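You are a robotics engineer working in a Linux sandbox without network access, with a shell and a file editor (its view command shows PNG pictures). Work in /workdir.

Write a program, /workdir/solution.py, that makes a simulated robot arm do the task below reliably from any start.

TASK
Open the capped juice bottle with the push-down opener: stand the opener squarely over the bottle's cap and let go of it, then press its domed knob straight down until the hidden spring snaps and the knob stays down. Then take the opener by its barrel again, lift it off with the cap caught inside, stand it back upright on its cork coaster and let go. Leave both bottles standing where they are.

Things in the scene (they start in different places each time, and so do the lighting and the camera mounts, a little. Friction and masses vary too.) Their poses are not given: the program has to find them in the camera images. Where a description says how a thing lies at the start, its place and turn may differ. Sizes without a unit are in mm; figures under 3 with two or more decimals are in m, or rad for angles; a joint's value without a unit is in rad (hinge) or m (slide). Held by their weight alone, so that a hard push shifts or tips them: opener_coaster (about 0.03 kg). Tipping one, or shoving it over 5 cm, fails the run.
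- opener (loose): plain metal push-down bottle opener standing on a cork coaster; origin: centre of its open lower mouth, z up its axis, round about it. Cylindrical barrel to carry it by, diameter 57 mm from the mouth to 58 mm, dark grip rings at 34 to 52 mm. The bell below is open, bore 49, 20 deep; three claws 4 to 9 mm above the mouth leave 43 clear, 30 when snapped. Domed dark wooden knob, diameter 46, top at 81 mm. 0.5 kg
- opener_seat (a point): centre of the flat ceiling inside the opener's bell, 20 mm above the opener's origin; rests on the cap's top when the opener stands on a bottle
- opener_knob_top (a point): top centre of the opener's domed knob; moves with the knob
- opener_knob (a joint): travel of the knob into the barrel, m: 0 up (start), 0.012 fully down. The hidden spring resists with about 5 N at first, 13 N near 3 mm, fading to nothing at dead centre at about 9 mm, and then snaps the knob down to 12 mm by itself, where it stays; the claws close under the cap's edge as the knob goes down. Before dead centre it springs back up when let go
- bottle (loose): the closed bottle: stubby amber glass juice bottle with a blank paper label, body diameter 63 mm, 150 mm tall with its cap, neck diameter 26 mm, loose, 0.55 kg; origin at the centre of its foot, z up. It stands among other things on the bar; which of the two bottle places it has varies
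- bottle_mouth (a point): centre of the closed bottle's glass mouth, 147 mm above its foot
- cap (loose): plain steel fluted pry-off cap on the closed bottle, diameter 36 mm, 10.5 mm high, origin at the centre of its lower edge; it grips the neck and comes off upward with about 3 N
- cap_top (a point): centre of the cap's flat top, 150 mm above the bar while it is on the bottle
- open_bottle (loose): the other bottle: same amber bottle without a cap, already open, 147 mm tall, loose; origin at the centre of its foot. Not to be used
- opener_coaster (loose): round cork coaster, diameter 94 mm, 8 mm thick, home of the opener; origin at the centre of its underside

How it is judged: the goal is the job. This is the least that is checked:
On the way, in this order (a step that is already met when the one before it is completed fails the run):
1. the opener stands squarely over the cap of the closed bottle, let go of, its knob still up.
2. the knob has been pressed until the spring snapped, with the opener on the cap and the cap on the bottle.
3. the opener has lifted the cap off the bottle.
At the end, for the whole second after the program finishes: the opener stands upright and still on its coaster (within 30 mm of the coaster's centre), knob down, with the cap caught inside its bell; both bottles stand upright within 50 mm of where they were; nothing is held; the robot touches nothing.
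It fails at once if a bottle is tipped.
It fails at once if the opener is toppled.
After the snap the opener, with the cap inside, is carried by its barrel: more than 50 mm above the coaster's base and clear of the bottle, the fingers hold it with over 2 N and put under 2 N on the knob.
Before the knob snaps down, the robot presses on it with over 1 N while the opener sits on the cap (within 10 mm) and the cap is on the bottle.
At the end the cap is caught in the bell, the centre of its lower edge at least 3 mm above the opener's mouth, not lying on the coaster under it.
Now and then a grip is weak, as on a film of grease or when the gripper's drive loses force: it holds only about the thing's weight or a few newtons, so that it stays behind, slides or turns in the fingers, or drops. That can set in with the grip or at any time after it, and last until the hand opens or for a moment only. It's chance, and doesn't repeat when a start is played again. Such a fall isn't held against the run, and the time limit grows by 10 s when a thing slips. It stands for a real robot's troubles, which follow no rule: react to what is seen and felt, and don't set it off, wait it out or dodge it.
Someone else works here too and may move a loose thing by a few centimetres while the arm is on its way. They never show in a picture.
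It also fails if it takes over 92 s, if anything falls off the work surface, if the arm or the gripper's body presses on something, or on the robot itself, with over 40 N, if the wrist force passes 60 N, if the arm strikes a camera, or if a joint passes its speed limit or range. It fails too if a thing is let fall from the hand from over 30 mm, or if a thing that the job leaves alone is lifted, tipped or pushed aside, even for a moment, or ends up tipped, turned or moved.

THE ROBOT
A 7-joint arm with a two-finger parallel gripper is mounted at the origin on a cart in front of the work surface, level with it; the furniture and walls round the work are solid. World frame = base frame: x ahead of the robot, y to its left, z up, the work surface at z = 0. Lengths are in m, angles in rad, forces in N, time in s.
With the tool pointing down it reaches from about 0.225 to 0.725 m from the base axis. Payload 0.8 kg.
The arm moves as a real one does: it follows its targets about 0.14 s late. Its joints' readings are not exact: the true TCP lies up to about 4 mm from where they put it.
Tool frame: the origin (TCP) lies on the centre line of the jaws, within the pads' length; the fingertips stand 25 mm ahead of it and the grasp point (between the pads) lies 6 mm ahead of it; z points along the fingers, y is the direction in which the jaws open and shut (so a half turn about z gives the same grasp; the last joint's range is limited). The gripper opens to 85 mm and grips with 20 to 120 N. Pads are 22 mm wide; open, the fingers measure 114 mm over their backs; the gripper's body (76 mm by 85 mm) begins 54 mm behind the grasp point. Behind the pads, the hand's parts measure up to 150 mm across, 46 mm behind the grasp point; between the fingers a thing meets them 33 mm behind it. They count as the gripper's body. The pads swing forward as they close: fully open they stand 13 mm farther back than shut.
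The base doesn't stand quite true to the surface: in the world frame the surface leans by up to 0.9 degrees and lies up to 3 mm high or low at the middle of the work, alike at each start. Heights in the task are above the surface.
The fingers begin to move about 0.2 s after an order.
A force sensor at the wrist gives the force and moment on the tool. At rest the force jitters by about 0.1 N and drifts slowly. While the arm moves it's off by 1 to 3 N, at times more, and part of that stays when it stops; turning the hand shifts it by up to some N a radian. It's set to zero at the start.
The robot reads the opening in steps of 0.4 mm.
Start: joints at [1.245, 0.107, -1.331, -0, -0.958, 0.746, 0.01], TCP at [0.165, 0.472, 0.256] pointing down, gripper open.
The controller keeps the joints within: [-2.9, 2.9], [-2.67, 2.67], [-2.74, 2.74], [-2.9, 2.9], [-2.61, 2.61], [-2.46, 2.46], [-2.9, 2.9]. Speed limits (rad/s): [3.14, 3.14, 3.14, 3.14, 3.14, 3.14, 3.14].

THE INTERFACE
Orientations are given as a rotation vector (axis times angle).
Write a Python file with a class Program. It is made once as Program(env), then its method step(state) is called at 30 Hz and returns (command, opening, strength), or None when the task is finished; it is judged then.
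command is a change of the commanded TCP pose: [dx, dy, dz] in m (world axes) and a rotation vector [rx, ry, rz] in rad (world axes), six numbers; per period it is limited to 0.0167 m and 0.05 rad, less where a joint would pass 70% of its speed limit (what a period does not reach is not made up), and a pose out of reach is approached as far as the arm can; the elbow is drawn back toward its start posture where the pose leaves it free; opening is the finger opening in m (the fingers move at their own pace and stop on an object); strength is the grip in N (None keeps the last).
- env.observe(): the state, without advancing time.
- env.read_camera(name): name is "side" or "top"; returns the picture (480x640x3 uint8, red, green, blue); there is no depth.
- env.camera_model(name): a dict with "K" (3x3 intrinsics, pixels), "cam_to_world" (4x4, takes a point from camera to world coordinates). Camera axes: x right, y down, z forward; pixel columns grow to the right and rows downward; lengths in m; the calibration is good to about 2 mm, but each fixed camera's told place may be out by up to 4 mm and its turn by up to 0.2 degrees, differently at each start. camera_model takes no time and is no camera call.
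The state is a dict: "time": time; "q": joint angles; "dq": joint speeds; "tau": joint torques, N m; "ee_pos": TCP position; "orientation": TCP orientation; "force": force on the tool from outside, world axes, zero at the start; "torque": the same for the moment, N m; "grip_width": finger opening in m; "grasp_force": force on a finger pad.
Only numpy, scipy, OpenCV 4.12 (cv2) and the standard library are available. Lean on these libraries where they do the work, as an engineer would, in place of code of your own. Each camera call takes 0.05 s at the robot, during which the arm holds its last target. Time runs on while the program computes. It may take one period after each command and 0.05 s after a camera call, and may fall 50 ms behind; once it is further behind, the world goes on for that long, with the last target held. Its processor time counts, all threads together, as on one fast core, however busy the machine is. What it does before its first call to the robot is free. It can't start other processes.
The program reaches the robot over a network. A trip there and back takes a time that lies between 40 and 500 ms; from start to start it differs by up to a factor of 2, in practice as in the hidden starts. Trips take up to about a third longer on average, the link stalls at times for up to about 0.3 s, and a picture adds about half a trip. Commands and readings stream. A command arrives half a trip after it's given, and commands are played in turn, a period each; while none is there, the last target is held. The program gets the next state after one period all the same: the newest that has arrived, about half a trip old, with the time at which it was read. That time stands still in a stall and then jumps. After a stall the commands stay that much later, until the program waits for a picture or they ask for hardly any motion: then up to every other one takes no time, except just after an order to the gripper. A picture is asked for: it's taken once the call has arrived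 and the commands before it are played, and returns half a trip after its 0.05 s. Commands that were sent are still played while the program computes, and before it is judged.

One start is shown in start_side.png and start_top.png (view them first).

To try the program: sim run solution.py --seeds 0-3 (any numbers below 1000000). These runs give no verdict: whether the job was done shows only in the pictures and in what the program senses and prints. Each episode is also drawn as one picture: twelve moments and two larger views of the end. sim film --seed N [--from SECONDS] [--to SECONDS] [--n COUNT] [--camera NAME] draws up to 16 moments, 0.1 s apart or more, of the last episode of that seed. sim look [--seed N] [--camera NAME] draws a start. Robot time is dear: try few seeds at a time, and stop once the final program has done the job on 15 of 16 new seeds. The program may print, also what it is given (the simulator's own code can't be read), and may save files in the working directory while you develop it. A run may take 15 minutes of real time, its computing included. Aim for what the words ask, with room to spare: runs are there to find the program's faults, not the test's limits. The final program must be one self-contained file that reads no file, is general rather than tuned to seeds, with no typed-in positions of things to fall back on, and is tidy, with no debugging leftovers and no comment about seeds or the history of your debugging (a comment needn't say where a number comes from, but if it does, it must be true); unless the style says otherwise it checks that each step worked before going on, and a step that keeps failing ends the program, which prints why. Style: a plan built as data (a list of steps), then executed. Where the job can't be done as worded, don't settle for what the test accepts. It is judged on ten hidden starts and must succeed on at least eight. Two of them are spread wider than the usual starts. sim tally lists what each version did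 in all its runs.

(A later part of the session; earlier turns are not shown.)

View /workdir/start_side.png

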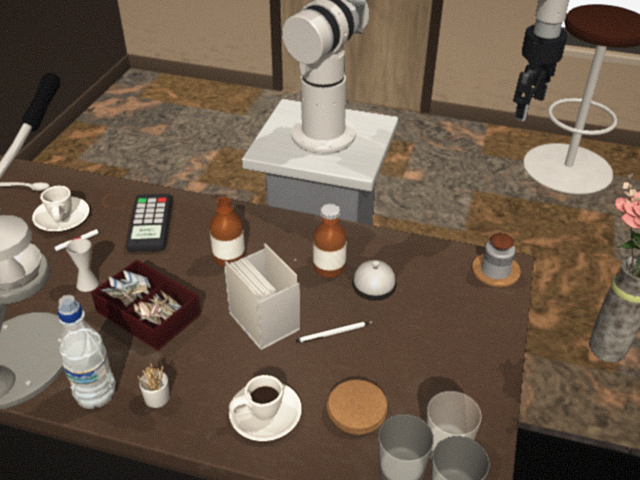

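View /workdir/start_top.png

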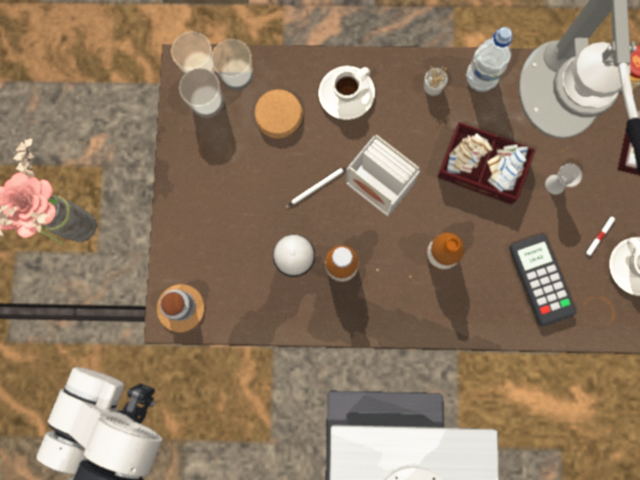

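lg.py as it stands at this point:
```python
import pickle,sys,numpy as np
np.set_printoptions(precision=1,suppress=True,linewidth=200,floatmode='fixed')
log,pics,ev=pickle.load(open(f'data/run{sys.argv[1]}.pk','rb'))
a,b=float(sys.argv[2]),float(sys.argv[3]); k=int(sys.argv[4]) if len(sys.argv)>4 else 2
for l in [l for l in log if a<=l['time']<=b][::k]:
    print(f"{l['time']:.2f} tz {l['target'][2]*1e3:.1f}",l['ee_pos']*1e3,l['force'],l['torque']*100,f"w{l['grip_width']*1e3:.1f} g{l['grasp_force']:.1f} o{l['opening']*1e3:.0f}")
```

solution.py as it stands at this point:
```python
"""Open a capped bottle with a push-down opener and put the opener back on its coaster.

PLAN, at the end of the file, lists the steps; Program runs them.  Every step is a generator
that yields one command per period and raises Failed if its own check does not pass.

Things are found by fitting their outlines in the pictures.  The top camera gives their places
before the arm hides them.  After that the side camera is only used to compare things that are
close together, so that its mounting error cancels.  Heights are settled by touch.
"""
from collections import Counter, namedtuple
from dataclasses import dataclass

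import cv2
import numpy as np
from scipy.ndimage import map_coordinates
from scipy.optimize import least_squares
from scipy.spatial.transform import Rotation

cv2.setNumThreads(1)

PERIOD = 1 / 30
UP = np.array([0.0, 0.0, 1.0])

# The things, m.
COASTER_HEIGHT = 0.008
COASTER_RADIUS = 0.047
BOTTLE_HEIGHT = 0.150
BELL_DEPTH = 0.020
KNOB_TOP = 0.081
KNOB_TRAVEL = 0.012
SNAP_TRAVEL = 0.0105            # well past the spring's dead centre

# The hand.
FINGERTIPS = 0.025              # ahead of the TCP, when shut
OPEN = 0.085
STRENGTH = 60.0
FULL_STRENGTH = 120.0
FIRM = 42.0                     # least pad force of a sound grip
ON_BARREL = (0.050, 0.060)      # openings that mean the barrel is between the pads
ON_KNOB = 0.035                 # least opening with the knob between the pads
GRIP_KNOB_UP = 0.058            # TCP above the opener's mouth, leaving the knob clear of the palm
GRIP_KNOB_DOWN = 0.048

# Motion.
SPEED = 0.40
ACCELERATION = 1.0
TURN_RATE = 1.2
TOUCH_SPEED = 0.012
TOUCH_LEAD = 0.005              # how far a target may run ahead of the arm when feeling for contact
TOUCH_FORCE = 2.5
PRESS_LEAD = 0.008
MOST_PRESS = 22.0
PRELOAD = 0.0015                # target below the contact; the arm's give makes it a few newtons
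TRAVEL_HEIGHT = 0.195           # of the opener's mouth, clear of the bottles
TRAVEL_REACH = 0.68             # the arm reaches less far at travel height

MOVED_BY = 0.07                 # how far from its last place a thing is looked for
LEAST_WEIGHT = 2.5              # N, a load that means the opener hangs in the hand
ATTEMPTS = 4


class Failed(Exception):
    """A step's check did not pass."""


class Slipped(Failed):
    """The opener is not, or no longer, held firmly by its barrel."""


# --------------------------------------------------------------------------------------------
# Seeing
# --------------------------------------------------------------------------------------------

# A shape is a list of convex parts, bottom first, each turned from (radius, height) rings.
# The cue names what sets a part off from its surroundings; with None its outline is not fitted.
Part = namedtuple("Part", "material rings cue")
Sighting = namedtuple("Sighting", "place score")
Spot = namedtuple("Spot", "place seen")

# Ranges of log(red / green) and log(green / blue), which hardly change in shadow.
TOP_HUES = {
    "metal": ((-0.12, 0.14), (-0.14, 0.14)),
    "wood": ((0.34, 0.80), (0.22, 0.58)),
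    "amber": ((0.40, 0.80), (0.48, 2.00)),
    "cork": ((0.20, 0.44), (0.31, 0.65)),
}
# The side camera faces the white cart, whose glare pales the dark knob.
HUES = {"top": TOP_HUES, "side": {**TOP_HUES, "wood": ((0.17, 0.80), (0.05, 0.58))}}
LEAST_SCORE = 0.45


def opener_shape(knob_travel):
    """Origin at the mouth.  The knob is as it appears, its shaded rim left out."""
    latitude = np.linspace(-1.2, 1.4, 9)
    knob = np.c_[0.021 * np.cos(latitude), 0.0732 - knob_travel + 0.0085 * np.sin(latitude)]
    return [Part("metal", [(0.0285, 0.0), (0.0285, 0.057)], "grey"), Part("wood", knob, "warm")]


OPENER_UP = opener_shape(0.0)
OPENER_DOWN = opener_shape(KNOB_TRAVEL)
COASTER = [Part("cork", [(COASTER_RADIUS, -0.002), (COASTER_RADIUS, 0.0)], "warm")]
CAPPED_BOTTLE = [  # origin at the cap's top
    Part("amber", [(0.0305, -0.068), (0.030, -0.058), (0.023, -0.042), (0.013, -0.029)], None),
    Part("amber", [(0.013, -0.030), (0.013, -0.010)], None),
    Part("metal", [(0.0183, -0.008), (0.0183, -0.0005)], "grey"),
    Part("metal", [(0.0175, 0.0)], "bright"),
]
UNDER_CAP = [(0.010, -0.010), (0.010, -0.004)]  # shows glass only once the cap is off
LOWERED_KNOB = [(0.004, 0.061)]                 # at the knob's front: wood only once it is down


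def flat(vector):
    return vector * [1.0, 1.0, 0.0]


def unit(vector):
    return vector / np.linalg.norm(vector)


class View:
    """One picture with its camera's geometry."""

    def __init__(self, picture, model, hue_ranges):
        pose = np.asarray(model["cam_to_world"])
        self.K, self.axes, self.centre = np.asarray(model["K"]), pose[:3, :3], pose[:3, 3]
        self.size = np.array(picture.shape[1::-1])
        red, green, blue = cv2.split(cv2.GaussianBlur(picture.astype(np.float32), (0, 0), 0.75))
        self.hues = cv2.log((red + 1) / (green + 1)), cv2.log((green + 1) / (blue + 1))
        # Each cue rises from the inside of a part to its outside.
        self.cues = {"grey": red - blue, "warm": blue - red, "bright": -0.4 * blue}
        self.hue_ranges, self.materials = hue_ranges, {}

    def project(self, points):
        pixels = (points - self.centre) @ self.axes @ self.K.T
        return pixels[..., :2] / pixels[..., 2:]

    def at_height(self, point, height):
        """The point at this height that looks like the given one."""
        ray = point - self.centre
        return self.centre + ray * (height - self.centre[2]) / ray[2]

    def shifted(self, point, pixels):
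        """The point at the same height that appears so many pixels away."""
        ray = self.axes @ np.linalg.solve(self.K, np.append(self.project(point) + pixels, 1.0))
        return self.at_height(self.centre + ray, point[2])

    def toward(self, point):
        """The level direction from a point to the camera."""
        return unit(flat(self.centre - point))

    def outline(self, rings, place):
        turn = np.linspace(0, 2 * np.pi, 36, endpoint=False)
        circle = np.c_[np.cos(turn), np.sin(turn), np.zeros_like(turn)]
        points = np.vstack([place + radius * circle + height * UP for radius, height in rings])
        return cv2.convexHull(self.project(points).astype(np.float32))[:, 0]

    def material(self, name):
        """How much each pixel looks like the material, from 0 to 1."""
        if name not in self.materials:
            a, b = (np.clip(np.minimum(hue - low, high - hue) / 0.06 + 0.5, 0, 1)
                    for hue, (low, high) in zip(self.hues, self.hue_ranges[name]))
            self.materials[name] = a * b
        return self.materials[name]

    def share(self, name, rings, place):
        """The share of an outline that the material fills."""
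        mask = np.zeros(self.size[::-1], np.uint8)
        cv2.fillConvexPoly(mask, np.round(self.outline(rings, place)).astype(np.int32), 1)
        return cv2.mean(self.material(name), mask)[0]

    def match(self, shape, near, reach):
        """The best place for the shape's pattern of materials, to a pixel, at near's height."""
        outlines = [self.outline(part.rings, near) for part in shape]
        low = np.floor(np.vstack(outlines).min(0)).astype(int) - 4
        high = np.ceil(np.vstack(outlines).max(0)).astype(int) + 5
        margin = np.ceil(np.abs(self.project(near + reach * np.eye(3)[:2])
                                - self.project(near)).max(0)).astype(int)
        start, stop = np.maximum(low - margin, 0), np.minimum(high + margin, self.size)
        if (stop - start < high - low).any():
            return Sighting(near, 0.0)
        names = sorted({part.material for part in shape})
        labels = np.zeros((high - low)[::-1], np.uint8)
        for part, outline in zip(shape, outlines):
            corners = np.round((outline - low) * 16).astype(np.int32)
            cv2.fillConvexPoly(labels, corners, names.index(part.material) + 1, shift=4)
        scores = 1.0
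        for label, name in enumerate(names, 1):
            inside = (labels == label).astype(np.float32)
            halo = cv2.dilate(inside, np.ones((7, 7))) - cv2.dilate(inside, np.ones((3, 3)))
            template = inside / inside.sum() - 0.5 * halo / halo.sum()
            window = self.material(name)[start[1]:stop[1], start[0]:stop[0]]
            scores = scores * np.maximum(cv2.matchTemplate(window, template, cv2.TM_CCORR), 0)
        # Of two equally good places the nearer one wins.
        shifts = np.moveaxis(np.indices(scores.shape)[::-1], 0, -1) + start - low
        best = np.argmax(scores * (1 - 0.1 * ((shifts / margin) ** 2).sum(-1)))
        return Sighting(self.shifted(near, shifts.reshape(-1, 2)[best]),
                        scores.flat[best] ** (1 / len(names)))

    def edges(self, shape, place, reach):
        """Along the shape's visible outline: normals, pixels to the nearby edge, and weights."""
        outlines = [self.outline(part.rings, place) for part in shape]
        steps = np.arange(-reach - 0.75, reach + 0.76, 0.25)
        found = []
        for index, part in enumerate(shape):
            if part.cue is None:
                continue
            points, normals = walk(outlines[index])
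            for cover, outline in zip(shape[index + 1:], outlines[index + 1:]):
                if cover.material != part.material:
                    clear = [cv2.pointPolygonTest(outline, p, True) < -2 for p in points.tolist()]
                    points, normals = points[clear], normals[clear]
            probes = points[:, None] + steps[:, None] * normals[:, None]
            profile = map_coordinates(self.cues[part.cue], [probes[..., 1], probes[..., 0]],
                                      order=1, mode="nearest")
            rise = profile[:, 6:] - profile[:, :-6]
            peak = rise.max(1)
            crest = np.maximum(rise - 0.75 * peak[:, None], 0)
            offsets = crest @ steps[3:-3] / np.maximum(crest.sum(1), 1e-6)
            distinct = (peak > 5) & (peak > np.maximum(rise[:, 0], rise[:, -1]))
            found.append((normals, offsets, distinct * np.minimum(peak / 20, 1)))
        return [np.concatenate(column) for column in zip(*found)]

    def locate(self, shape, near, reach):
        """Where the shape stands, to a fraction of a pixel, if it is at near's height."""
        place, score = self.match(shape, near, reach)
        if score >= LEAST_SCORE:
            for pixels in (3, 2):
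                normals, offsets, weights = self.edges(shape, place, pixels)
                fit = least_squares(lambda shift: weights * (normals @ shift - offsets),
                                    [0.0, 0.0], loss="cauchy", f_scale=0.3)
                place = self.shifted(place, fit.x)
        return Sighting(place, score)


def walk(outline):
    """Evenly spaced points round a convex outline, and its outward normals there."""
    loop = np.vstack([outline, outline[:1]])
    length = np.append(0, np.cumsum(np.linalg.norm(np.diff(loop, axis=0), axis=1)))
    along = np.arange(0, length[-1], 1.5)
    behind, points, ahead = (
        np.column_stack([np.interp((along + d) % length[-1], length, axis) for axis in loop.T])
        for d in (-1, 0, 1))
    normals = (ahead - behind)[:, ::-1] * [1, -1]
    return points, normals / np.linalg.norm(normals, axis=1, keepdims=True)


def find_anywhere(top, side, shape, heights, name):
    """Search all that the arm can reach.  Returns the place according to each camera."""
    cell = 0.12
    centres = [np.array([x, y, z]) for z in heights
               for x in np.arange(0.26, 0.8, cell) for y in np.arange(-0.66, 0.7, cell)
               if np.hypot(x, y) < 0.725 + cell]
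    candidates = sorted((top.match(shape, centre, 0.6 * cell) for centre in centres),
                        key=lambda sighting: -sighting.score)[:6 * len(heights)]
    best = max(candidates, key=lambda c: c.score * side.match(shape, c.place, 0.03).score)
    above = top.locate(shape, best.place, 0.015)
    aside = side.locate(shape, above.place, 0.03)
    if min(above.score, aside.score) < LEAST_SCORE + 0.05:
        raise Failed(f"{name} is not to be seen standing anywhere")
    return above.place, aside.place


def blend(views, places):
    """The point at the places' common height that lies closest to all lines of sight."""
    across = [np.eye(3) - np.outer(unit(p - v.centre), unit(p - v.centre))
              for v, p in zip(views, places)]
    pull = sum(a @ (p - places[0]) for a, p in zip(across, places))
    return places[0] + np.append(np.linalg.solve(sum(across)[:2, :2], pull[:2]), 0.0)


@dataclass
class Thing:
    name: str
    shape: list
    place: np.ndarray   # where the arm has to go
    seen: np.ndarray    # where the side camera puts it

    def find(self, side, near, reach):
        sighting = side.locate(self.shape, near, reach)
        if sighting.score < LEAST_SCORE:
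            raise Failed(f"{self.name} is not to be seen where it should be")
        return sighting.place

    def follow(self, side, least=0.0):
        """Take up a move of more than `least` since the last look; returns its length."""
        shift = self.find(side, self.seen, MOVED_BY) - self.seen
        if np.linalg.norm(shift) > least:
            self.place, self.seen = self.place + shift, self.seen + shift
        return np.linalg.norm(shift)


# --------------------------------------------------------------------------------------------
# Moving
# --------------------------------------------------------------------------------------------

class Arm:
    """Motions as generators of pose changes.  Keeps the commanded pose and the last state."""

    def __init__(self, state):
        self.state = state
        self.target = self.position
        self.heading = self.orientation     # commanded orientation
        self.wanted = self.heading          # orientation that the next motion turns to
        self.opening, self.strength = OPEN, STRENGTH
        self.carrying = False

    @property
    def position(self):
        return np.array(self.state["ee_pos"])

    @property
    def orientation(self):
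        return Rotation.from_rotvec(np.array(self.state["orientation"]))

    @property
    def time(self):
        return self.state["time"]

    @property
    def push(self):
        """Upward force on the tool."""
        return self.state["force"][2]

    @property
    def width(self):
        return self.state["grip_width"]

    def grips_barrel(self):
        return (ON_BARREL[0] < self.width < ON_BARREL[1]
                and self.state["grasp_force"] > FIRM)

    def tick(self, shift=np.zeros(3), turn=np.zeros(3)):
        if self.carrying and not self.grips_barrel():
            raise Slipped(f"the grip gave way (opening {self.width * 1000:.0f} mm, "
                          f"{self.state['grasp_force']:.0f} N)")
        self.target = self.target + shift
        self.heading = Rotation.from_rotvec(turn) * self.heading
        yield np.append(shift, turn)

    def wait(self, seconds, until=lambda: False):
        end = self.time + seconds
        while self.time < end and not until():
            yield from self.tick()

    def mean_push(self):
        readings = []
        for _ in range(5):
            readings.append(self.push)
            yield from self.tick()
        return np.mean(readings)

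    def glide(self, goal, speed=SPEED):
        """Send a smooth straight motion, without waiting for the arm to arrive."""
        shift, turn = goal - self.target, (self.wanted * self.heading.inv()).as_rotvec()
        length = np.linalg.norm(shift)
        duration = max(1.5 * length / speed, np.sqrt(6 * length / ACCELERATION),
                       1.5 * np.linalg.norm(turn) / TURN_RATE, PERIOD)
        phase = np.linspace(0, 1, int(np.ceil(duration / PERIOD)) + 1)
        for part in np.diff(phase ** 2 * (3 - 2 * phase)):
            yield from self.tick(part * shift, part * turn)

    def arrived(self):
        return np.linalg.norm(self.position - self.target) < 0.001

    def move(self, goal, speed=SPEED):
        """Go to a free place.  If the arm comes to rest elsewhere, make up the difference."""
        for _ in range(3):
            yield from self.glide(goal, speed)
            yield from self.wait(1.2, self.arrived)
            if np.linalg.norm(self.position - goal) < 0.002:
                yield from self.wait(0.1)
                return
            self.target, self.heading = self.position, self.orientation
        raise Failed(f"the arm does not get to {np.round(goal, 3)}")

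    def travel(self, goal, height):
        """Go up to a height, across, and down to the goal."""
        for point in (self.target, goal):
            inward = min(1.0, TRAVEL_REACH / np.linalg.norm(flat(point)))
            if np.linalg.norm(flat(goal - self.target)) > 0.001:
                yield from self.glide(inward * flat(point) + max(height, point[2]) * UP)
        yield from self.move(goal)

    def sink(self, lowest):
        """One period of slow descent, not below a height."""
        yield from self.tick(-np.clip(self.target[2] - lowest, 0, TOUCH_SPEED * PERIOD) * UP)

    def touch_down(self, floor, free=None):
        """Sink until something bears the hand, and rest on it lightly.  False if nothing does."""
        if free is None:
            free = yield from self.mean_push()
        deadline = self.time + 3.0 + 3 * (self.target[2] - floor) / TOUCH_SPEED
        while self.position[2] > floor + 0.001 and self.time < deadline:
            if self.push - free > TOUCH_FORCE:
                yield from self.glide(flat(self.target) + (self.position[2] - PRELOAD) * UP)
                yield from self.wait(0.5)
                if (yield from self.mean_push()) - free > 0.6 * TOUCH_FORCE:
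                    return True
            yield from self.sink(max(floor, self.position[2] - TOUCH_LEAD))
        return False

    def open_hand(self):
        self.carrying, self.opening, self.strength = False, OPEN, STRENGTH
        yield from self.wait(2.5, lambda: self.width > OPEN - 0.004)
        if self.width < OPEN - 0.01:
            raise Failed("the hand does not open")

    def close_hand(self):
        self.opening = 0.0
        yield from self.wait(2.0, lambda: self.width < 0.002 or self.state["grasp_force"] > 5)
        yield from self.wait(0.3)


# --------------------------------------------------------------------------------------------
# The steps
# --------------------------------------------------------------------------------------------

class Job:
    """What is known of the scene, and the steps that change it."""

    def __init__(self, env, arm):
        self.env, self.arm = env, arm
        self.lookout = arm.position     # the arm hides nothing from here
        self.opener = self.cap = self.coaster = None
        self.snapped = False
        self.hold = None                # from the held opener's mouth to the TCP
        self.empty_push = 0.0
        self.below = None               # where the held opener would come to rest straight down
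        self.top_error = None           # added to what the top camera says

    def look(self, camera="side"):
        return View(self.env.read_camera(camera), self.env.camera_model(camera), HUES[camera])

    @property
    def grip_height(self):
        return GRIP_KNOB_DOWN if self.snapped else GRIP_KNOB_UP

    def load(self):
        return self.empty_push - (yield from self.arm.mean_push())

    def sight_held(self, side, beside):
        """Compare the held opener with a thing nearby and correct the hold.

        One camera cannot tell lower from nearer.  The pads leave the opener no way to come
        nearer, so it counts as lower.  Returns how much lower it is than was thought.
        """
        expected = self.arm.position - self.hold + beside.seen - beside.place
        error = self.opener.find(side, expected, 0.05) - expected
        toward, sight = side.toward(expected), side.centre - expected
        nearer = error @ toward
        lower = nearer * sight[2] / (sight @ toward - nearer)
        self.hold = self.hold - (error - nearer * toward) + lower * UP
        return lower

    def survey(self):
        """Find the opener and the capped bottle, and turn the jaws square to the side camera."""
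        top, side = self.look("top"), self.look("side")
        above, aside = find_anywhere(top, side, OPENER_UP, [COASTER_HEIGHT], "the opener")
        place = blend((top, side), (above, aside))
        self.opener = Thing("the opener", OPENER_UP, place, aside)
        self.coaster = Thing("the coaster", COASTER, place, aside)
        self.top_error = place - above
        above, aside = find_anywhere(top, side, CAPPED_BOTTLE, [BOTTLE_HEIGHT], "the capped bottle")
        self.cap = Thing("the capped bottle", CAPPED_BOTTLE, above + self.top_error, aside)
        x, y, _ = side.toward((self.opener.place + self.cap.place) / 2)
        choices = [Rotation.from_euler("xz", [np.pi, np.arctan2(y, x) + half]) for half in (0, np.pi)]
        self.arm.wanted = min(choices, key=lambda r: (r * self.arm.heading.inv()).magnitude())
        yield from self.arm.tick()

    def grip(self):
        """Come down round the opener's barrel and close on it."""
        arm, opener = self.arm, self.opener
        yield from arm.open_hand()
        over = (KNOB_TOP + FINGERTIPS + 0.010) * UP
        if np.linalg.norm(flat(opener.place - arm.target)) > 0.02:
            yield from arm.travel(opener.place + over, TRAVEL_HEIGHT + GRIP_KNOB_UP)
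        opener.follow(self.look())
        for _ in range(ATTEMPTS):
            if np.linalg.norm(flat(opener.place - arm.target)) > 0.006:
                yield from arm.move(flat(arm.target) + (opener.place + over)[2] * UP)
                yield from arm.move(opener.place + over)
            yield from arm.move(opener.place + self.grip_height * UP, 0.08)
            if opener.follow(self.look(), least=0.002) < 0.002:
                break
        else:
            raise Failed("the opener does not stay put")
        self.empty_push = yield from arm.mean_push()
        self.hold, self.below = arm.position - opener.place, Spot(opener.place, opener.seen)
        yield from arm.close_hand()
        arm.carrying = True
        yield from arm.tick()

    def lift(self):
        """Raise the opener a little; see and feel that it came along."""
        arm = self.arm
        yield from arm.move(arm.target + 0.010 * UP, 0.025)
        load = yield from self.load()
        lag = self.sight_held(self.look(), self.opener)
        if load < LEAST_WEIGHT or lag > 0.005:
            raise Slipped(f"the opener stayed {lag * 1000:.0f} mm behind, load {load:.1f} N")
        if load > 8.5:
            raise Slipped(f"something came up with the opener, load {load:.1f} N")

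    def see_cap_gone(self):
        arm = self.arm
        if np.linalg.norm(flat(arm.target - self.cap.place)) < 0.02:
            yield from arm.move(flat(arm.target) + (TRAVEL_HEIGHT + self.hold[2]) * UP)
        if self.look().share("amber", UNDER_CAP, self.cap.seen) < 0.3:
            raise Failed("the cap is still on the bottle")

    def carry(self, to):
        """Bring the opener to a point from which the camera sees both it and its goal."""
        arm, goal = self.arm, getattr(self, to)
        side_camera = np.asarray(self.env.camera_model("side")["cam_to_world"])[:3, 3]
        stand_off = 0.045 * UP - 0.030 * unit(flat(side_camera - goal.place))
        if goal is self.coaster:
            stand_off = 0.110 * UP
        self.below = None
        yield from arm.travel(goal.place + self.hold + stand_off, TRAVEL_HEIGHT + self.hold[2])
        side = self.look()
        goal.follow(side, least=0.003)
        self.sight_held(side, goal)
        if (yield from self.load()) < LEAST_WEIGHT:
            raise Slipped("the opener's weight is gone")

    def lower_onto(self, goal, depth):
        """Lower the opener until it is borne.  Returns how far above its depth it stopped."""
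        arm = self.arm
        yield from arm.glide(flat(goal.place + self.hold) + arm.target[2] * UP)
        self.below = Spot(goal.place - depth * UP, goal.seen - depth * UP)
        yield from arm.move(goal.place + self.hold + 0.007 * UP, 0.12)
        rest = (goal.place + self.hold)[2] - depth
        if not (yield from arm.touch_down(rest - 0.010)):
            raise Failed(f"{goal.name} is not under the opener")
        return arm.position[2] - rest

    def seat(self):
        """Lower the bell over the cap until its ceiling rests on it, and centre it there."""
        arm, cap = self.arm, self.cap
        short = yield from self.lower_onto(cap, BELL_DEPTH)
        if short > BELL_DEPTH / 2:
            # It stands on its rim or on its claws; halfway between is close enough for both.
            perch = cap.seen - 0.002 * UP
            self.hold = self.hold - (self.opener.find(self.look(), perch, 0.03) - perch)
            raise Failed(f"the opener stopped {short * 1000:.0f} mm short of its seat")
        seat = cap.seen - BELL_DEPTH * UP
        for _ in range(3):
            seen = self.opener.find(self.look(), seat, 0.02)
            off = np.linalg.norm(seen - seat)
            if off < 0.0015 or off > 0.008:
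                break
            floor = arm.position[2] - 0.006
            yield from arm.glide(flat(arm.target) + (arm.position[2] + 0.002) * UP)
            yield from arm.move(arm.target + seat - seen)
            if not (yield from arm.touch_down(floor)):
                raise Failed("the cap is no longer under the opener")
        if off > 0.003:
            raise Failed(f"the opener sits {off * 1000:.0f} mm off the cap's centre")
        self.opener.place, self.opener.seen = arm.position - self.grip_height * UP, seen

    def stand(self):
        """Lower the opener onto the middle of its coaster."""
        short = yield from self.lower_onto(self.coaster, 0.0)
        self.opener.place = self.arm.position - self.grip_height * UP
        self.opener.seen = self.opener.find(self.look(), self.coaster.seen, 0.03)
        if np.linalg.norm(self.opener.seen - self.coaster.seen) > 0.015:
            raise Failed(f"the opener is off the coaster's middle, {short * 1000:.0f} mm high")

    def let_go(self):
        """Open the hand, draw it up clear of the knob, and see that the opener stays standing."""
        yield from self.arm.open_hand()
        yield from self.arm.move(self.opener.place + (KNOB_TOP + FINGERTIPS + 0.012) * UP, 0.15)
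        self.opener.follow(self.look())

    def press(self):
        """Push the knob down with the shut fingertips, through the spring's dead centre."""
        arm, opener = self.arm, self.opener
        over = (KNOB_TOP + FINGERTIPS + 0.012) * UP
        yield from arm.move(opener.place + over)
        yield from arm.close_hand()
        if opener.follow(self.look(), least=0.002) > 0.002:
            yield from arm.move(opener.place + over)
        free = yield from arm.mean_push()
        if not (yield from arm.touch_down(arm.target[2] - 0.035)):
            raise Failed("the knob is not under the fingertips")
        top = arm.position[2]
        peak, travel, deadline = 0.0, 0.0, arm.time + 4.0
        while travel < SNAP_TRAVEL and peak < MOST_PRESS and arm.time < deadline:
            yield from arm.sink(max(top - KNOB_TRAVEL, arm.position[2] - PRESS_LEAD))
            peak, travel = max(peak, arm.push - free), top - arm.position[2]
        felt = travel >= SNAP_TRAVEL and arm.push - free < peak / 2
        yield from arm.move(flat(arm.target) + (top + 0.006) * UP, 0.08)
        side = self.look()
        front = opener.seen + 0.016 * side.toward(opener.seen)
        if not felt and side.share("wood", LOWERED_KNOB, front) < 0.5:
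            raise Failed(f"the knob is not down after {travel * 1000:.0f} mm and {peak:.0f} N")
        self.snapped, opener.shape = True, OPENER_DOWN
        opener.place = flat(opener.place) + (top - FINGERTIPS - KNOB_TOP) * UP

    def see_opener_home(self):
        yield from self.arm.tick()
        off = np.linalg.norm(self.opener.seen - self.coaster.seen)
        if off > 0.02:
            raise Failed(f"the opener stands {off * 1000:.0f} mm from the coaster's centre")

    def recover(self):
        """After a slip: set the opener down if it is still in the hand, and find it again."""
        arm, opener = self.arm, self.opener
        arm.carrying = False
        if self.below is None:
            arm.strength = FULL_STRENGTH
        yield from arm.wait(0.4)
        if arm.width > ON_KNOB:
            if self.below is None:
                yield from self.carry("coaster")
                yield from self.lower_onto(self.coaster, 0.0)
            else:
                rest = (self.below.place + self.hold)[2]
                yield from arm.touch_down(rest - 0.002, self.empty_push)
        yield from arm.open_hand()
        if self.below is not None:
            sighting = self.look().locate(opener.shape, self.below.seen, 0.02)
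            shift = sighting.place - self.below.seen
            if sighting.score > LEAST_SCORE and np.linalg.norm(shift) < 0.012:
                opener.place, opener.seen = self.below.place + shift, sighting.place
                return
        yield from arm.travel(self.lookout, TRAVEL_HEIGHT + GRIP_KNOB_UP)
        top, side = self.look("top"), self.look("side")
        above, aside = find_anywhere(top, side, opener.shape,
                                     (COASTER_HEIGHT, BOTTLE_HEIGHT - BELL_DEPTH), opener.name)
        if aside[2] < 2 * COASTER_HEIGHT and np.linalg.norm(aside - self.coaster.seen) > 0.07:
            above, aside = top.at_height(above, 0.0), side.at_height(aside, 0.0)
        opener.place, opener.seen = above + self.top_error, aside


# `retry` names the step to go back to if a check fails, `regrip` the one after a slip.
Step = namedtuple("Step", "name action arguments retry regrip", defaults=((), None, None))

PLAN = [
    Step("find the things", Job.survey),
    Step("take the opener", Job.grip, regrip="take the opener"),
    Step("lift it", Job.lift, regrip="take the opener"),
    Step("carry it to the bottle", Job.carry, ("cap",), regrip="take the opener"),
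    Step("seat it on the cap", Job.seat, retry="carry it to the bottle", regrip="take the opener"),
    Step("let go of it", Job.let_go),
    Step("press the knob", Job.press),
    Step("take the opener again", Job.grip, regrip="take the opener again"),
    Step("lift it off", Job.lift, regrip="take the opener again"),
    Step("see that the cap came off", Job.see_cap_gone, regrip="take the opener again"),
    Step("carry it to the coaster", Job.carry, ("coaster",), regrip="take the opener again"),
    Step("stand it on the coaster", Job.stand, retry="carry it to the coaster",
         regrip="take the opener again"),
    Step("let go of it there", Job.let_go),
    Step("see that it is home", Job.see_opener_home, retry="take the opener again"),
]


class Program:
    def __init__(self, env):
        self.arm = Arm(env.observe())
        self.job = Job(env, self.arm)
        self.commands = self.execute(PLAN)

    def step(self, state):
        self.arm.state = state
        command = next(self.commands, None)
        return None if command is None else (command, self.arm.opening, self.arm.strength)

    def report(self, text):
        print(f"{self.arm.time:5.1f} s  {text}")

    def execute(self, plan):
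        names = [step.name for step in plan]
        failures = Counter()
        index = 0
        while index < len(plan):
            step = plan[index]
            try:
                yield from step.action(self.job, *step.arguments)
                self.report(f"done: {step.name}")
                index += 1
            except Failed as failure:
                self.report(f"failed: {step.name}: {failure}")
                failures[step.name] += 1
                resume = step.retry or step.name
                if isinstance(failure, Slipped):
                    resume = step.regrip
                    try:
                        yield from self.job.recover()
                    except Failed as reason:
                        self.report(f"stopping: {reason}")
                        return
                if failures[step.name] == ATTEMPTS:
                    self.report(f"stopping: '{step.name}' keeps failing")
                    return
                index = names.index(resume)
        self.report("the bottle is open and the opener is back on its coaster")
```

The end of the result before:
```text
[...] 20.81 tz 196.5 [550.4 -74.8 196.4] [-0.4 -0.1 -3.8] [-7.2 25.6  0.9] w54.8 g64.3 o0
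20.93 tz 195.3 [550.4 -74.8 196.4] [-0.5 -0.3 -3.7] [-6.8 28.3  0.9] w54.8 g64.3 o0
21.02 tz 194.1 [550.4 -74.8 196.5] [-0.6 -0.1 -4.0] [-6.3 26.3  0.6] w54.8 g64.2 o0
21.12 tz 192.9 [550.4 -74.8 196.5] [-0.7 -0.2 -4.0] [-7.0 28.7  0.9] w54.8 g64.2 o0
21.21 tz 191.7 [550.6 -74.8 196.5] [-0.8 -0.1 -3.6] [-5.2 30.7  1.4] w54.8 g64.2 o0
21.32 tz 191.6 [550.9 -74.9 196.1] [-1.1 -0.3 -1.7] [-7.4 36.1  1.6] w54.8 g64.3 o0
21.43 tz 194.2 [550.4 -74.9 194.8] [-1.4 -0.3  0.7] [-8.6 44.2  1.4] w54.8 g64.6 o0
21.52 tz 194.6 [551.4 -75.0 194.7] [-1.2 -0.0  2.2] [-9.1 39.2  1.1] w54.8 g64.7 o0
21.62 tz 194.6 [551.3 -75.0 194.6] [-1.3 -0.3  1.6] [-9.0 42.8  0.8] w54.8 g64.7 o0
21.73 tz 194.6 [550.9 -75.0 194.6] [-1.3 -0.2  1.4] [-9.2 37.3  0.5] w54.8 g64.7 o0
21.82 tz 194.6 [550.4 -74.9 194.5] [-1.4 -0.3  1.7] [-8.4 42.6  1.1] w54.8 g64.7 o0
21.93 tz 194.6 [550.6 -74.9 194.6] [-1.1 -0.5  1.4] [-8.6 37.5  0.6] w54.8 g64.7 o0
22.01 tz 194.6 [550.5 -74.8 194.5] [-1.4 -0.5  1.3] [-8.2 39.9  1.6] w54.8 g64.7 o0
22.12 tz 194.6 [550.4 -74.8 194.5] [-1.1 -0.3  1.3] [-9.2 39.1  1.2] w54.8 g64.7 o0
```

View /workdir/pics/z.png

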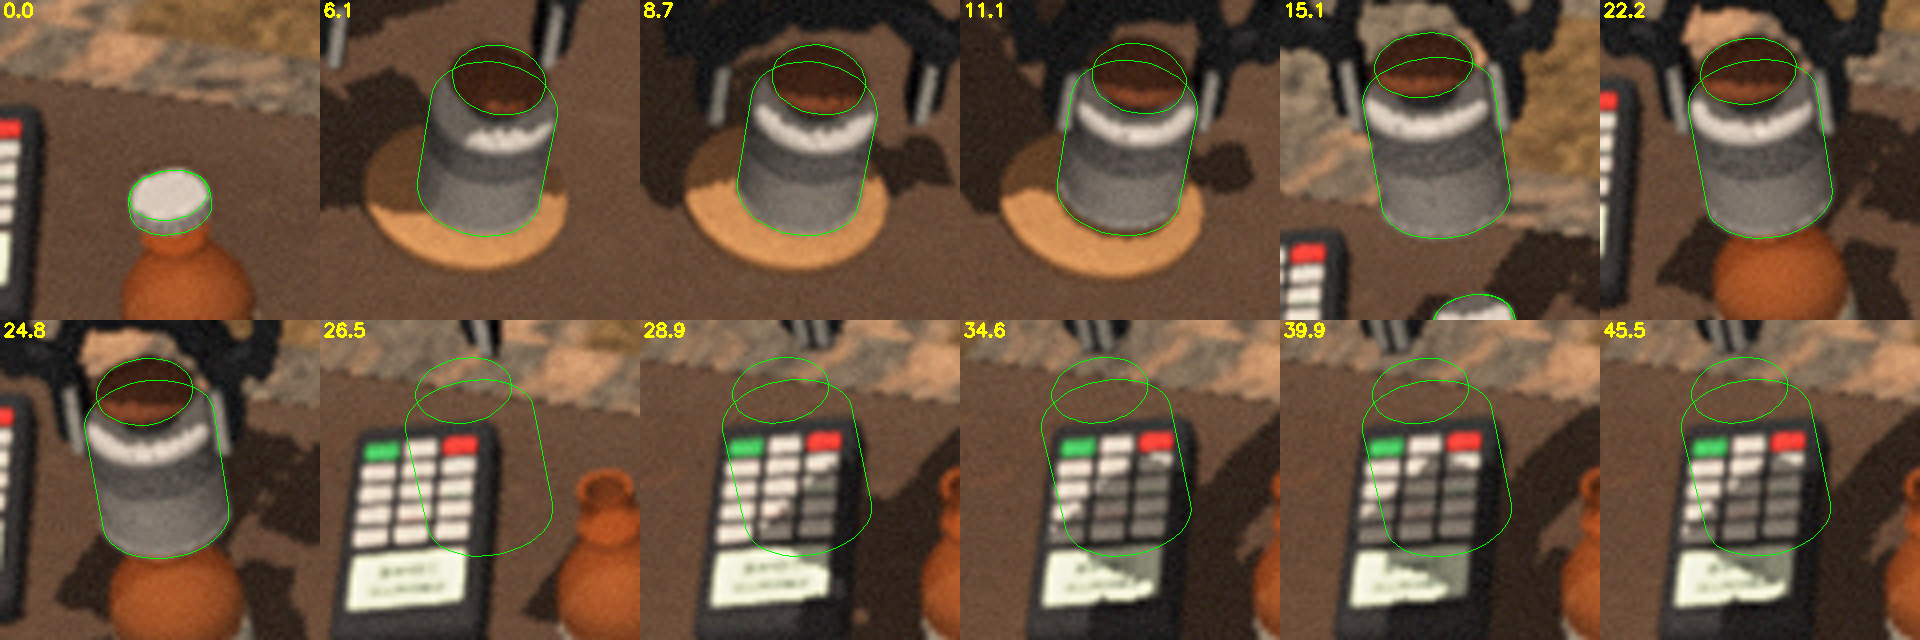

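```bash
cd /workdir; cat > cal.py <<'E'
import pickle,glob,numpy as np,solution as S
np.set_printoptions(precision=2,suppress=True,linewidth=200)
A=[];b=[];B=[]
for f in sorted(glob.glob('data/run*.pk')):
    log,pics,ev=pickle.load(open(f,'rb'))
    if 'is open' not in ev[-1][1]: continue
    T=lambda n:[t for t,e in ev if e=='done: '+n][-1]
    at=lambda t:[l for l in log if l['time']<=t][-1]
    g=at(T('take the opener')); s=at(T('seat it on the cap'))
    g2=at(T('take the opener again')); s2=at(T('stand it on the coaster'))
    d=(s['ee_pos']-g['ee_pos'])*1e3; d2=(g2['ee_pos']-s2['ee_pos'])*1e3
    g0=[l for l in log if l['time']<=T('take the opener') and l['grip_width']>.08][-1]
    load=g0['force'][2]-np.mean([l['force'][2] for l in log if T('lift it')-.3<l['time']<=T('lift it')])
    print(f,d,round(d[2]-122,2),round(d2[2]-122,2),'from open hand',round((s['ee_pos']-g0['ee_pos'])[2]*1e3-122,2),'load',round(load,2))
    A.append(d[:2]);b.append(d[2]-122);B.append((s['ee_pos']-g0['ee_pos'])[2]*1e3-122)
A=np.array(A)
for y in (b,B):
  for M in (A,np.c_[A,np.ones(len(A))]):
    x=np.linalg.lstsq(M,y,rcond=None)[0]; print(x*1e3,(M@x-y).std(),abs(M@x-y).max())
E
python3 cal.py
```

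```text
data/run14510241.pk [ -18.6  -386.18  119.49] -2.51 -4.75 from open hand -1.98 load 4.84
data/run14522293.pk [ -80.42 -350.51  119.31] -2.69 -2.69 from open hand -1.76 load 4.75
data/run14532313.pk [  70.98 -443.49  119.3 ] -2.7 -2.63 from open hand -1.97 load 4.54
data/run14541942.pk [  17.8  -288.96  120.15] -1.85 -1.73 from open hand -0.8 load 4.53
data/run14634737.pk [  24.88 -430.01  119.04] -2.96 -2.88 from open hand -1.87 load 4.88
data/run14677960.pk [ -82.48 -371.77  119.34] -2.66 -2.55 from open hand -2.06 load 4.61
data/run14721861.pk [ 110.12 -447.62  119.52] -2.48 -2.44 from open hand -1.66 load 4.96
data/run14757744.pk [  28.24 -309.06  120.1 ] -1.9 -6.68 from open hand -1.12 load 5.05
data/run14776560.pk [ 117.09 -348.58  119.98] -2.02 -6.05 from open hand -1.37 load 5.15
data/run14812675.pk [ -18.83 -490.89  118.54] -3.46 -3.45 from open hand -2.39 load 4.97
data/run14817881.pk [ -19.81 -335.65  119.78] -2.22 -2.19 from open hand -1.46 load 4.78
data/run14822838.pk [  32.4  -308.51  119.85] -2.15 -1.9 from open hand -1.34 load 4.95
[3.26 6.69] 0.114963648297146 0.19582922201751596
[3.26 6.71 6.95] 0.11495834343244384 0.19725686883543725
[2.93 4.54] 0.176570756096023 0.460575771480926
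[  3.08   6.19 634.54] 0.1449215664078488 0.30015927943485377
```

```bash
cd /workdir; python3 - <<'E'
import pickle,glob,numpy as np
for f in sorted(glob.glob('data/run*.pk')):
    log,pics,ev=pickle.load(open(f,'rb'))
    H=[l for l in log if l['opening']==0 and .05<l['grip_width']<.058]
    o=[];t0=None;prev=-9
    for l in H:
        if l['time']-prev>1: t0=l['time']; o.append(f'| grip {t0:.1f}')
        prev=l['time']
        if l['time']-t0>.15 and (l['grasp_force']<58 or l['force'][2]<-7.5) and len(o)<14: o.append(f"{l['time']-t0:.2f}:{l['grasp_force']:.0f}/{l['force'][2]:.1f}")
    print(f[8:],' '.join(o))
E
python3 lg.py 14757744 35.5 40 3 | cut -c1-110
```

```bash
cd /workdir; cp solution.py old.py; python3 - <<'E'
s=open('solution.py').read()
s=s.replace('''            found.append((normals, offsets, distinct * np.minimum(peak / 20, 1)))
''','''            weights = distinct * np.minimum(peak / 20, 1)
            if part.cue == "grey":  # the rim of a shadow has no metal on its inner side
                inner = points + (offsets[:, None] - 2) * normals
                weights *= map_coordinates(self.material("metal"), inner.T[::-1], order=1)
            found.append((normals, offsets, weights))
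''')
open('solution.py','w').write(s)
E
cat > reg2.py <<'E'
import pickle,glob,numpy as np,solution as S,old as O
np.set_printoptions(precision=1,suppress=True,linewidth=200)
for f in sorted(glob.glob('data/run*.pk')):
    log,pics,ev=pickle.load(open(f,'rb')); o=[];Q=[]
    for r in pics:
        v=S.View(r['img'],r['m'],S.HUES[r['cam']]); w=O.View(r['img'],r['m'],S.HUES[r['cam']])
        for n,near,reach,p,sc in r['calls']:
            q=v.locate(getattr(S,n),near,reach); p=w.locate(getattr(S,n),near,reach).place
            N,off,wt=v.edges(getattr(S,n),q.place,2); Q.append(f'{n[1]}{((wt>.2)&(abs(off)<.6)).mean():.2f}')
            if .015<near[2]<.02: o.append(f'lift {(p-near)[0]*1e3:.1f}->{(q.place-near)[0]*1e3:.1f}')
            elif np.linalg.norm(q.place-p)>.0005: o.append(f'{n}@{near[2]:.2f} {(q.place-p)[:2]*1e3}')
    print(f[8:],o); print('    ',' '.join(Q))
E
python3 reg2.py
```

```text
14510241.pk | grip 8.5 0.27:24/1.1 0.29:16/1.2 0.33:15/0.9 0.35:15/0.3 0.38:14/0.6 0.43:14/0.6 0.47:14/0.4 0.49:14/0.0 0.53:14/-0.2 0.55:14/-0.3 0.60:14/-0.4 0.63:14/-0.5 0.67:14/-0.6 | grip 13.2 | grip 25.9 | grip 34.9
14522293.pk | grip 8.9 | grip 22.0 | grip 31.0
14532313.pk | grip 8.5 | grip 22.6 | grip 31.7
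14541942.pk | grip 8.2 | grip 24.2 | grip 34.0
14557133.pk | grip 8.8 3.86:0/-0.6 3.89:0/-1.1
14599103.pk | grip 9.6 | grip 28.2
14634737.pk | grip 8.5 3.03:66/-8.3 3.07:66/-8.3 | grip 24.1 | grip 33.5
14677960.pk | grip 9.0 | grip 22.2 | grip 31.5 5.22:64/-7.7
14721861.pk | grip 8.6 | grip 25.2 | grip 34.9
14757744.pk | grip 8.7 | grip 24.9 | grip 34.0 2.79:46/-3.9
14776560.pk | grip 8.2 0.28:30/2.3 0.31:27/1.0 0.34:26/0.4 0.38:25/1.3 0.40:25/1.7 0.43:25/1.1 0.48:25/1.2 0.51:25/1.0 0.54:25/0.9 0.58:25/1.2 0.61:25/0.4 0.64:25/-0.4 0.67:25/-1.5 | grip 16.1 | grip 32.0 | grip 41.0
14812675.pk | grip 8.6 | grip 25.2 | grip 34.5
14817881.pk | grip 8.5 | grip 21.5 | grip 30.5
14822838.pk | grip 8.6 | grip 21.8 | grip 30.7
35.51 tz 183.1 [466.5 104.7 182.6] [ 0.5  0.6 -5.2] [-1.6 -1.7 -1.4] w55.1 g64.5 o0
35.82 tz 185.2 [466.6 104.8 183.0] [ 0.5  0.6 -5.2] [-0.5  0.5 -1.8] w55.1 g64.5 o0
35.92 tz 194.4 [466.6 104.8 183.1] [ 0.5  0.6 -5.2] [-0.7 -0.0 -1.5] w55.1 g64.5 o0
36.02 tz 208.1 [466.5 104.7 183.3] [ 0.8  0.5 -6.1] [-0.3 -1.5 -1.3] w55.1 g64.5 o0
36.11 tz 222.9 [466.2 104.7 185.8] [ 0.9  0.5 -6.4] [-1.2 -1.1 -1.1] w55.1 g64.5 o0
36.20 tz 235.5 [466.0 104.6 194.3] [ 0.4  0.0 -6.4] [-2.0  2.8 -1.8] w55.1 g64.5 o0
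36.31 tz 242.5 [467.2 104.9 209.8] [ 0.4  1.4 -4.4] [ 0.3 -2.4 -1.0] w55.1 g64.5 o0
36.31 tz 243.1 [467.2 104.9 209.8] [ 0.4  1.4 -4.4] [ 0.3 -2.4 -1.0] w55.1 g64.5 o0
36.51 tz 243.1 [467.9 105.0 236.1] [ 0.8  0.4 -4.1] [-0.7  1.8 -1.6] w55.1 g64.5 o0
36.60 tz 243.1 [468.1 105.1 239.4] [ 1.3  0.6 -5.0] [ 0.8 -9.5 -1.7] w55.1 g64.5 o0
36.72 tz 243.1 [465.4 104.4 241.2] [-0.9  0.3 -5.9] [-3.1 12.6 -0.6] w55.1 g64.2 o0
36.79 tz 243.1 [467.2 104.9 242.9] [ 1.6  1.0 -3.9] [  1.9 -10.7  -2.0] w55.5 g46.1 o0
37.11 tz 243.1 [466.4 104.7 242.8] [ 0.2  0.7 -5.4] [-1.2  2.7 -1.0] w54.8 g70.0 o0
37.23 tz 243.1 [466.8 104.8 243.1] [ 0.7  0.6 -5.0] [-0.6 -2.4 -1.2] w54.8 g70.0 o0
37.31 tz 243.1 [466.5 104.8 243.0] [ 0.4  0.1 -5.3] [-6.4  0.3 -0.7] w54.8 g70.0 o0
37.42 tz 243.1 [465.8 111.0 243.4] [ 0.6 -1.0 -5.8] [-9.4 -1.9 -0.8] w54.8 g70.0 o0
37.51 tz 243.1 [464.9 121.4 243.8] [ 0.6 -1.0 -5.7] [-14.9  -0.5  -1.0] w54.8 g70.0 o0
37.62 tz 243.1 [462.6 144.5 243.3] [ 0.1  0.1 -5.2] [-8.5 -0.7 -1.2] w54.8 g70.0 o0
37.72 tz 243.1 [460.5 167.7 243.3] [ 0.5  0.3 -6.3] [-10.1  -1.2  -2.0] w54.8 g70.0 o0
37.83 tz 243.1 [457.5 200.0 243.2] [-0.1 -0.2 -4.8] [-4.9 -0.3 -1.1] w54.8 g70.0 o0
37.92 tz 243.1 [454.3 232.3 243.0] [-0.2  0.5 -5.3] [-3.5 -0.3 -0.4] w54.8 g70.0 o0
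38.02 tz 243.1 [451.0 265.9 242.7] [ 0.4  0.2 -5.6] [ 0.0  0.0 -0.8] w54.8 g70.0 o0
38.12 tz 243.1 [447.9 296.4 242.2] [ 0.2  0.7 -5.3] [ 4.4  1.2 -0.7] w54.8 g70.0 o0
38.22 tz 243.1 [444.5 324.8 241.8] [ 0.4 -0.0 -5.7] [-6.9  1.4 -1.1] w54.8 g70.1 o0
38.30 tz 243.1 [442.4 348.0 241.5] [ 0.7 -0.0 -5.4] [ 1.0 -2.4 -1.2] w54.8 g70.1 o0
38.42 tz 243.1 [438.9 379.7 240.7] [-0.0  0.4 -4.8] [ 8.5  2.0 -1.4] w54.8 g70.1 o0
38.52 tz 238.8 [436.8 398.4 240.1] [-0.4  1.6 -5.4] [12.1  1.1 -1.5] w54.8 g70.1 o0
38.61 tz 227.8 [435.5 408.8 239.7] [ 0.2  2.1 -5.0] [16.4  1.7 -0.6] w54.8 g70.1 o0
38.71 tz 212.8 [435.4 413.0 240.1] [ 0.0  1.0 -4.7] [ 4.7  3.6 -1.0] w54.8 g70.1 o0
38.82 tz 196.4 [437.2 413.8 238.3] [ 1.0 -0.2 -3.6] [-6.4 -3.6 -1.2] w54.8 g70.1 o0
38.92 tz 181.3 [437.6 415.0 226.6] [ 1.5  1.1 -4.2] [ 5.9 -0.3 -1.7] w54.8 g70.2 o0
39.01 tz 170.3 [436.5 413.4 211.8] [ 1.3  0.2 -5.2] [-5.8  2.3 -1.7] w54.8 g70.2 o0
39.12 tz 166.1 [436.0 413.4 191.8] [ 0.6  0.5 -5.6] [ 1.5  2.5 -1.4] w54.8 g70.2 o0
39.23 tz 166.1 [436.3 413.2 178.2] [ 1.0  0.5 -5.2] [-2.4 -2.4 -1.4] w54.8 g70.2 o0
39.32 tz 166.1 [435.9 413.2 169.3] [ 0.8  0.6 -6.4] [ 1.1  0.9 -1.1] w54.8 g70.2 o0
39.37 tz 166.1 [435.7 413.1 166.7] [ 0.1  1.1 -6.7] [-0.8  2.9 -1.1] w54.8 g70.2 o0
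39.37 tz 166.1 [435.7 413.1 166.7] [ 0.1  1.1 -6.7] [-0.8  2.9 -1.1] w54.8 g70.2 o0
39.62 tz 166.1 [436.8 414.3 166.3] [ 0.4  0.4 -5.5] [-2.7  2.4 -1.6] w54.8 g70.2 o0
39.72 tz 166.1 [436.9 414.2 166.3] [ 0.6  0.6 -5.1] [-1.0 -0.4 -1.5] w54.8 g70.2 o0
```

```text
14510241.pk ['lift 1.8->1.8']
     P0.83 A1.00 P0.92 A0.70 P0.75 P0.74 P0.78 P0.79 P0.76 P0.55 A0.57 P0.25 P0.62 P0.62 P0.61 P0.62 P0.62 P0.61 O0.90 P0.54 P0.50 P0.77
14522293.pk ['lift 1.2->1.2']
     P0.90 A1.00 P0.99 A1.00 P0.93 P0.88 P0.65 A0.83 P0.58 P0.60 P0.83 P0.82 P0.80 P0.83 P0.57 O1.00 P0.56 P0.59 P0.94
14532313.pk ['lift 1.0->1.0']
     P0.81 A1.00 P0.83 A0.81 P0.81 P0.83 P0.56 A0.81 P0.64 P0.58 P0.66 P0.66 P0.73 P0.73 P0.53 O0.69 P0.55 P0.67 P0.95
14541942.pk ['lift -0.3->-0.3']
     P0.67 A1.00 P0.81 A0.71 P0.76 P0.76 P0.57 A0.29 P0.32 P0.58 P0.63 P0.64 P0.55 P0.68 P0.66 P0.56 O0.85 P0.55 P0.55 P0.81
14557133.pk ['lift 0.3->0.3']
     P0.92 A1.00 P0.85 A0.94 P0.82 P0.83 P0.64 O0.70 P0.07
14599103.pk ['lift 4.0->1.0', 'OPENER_UP@0.13 [-0.9  1.4]', 'OPENER_UP@0.13 [-1.   1.7]', 'OPENER_UP@0.13 [-1.2  1.4]', 'OPENER_UP@0.13 [-1.   2.6]']
     P0.80 A1.00 P0.97 A0.96 P0.74 P0.71 P0.42 A0.59 P0.59 P0.45 P0.47 P0.14 P0.20 P0.16 P0.17 P0.13
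14634737.pk ['lift -1.0->-1.0']
     P0.72 A1.00 P0.93 A1.00 P0.80 P0.82 P0.61 A0.74 P0.59 P0.56 P0.56 P0.71 P0.77 P0.78 P0.77 P0.51 O0.77 P0.47 P0.58 P0.85
14677960.pk ['lift 2.6->2.6']
     P0.85 A1.00 P0.98 A0.61 P0.86 P0.77 P0.53 A0.61 P0.30 P0.50 P0.47 P0.47 P0.40 P0.44 P0.42 O1.00 P0.52 P0.58 P0.87
14721861.pk ['lift 0.6->0.6']
     P0.76 A1.00 P0.74 A0.94 P0.75 P0.74 P0.57 A0.94 P0.38 P0.66 P0.66 P0.72 P0.73 P0.75 P0.74 P0.61 O1.00 P0.57 P0.60 P0.81
14757744.pk ['lift 0.8->0.8']
     P0.95 A1.00 P0.85 A0.67 P0.77 P0.77 P0.59 A0.49 P0.37 P0.62 P0.60 P0.62 P0.61 P0.64 P0.60 P0.57 O0.66 P0.52 P0.55 P0.86
14776560.pk ['lift 0.5->0.5']
     P0.87 A1.00 P0.90 A0.83 P0.77 P0.72 P0.74 P0.72 P0.73 P0.57 A0.67 P0.52 P0.52 P0.53 P0.70 P0.67 P0.70 P0.73 P0.49 O0.96 P0.46 P0.52 P0.77
14812675.pk ['lift 0.1->0.1']
     P0.74 A1.00 P0.94 A0.94 P0.77 P0.81 P0.61 A0.87 P0.60 P0.59 P0.58 P0.75 P0.76 P0.79 P0.77 P0.55 O0.91 P0.57 P0.60 P0.75
14817881.pk ['lift 0.2->0.2']
     P0.81 A0.99 P0.94 A0.61 P0.77 P0.77 P0.58 A0.19 P0.29 P0.50 P0.52 P0.51 P0.52 P0.50 P0.42 O0.59 P0.53 P0.57 P0.81
14822838.pk ['lift 1.8->1.7']
     P0.80 A1.00 P0.96 A0.68 P0.74 P0.75 P0.38 A0.55 P0.23 P0.59 P0.54 P0.57 P0.62 P0.66 P0.52 O0.97 P0.58 P0.55 P0.79
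```

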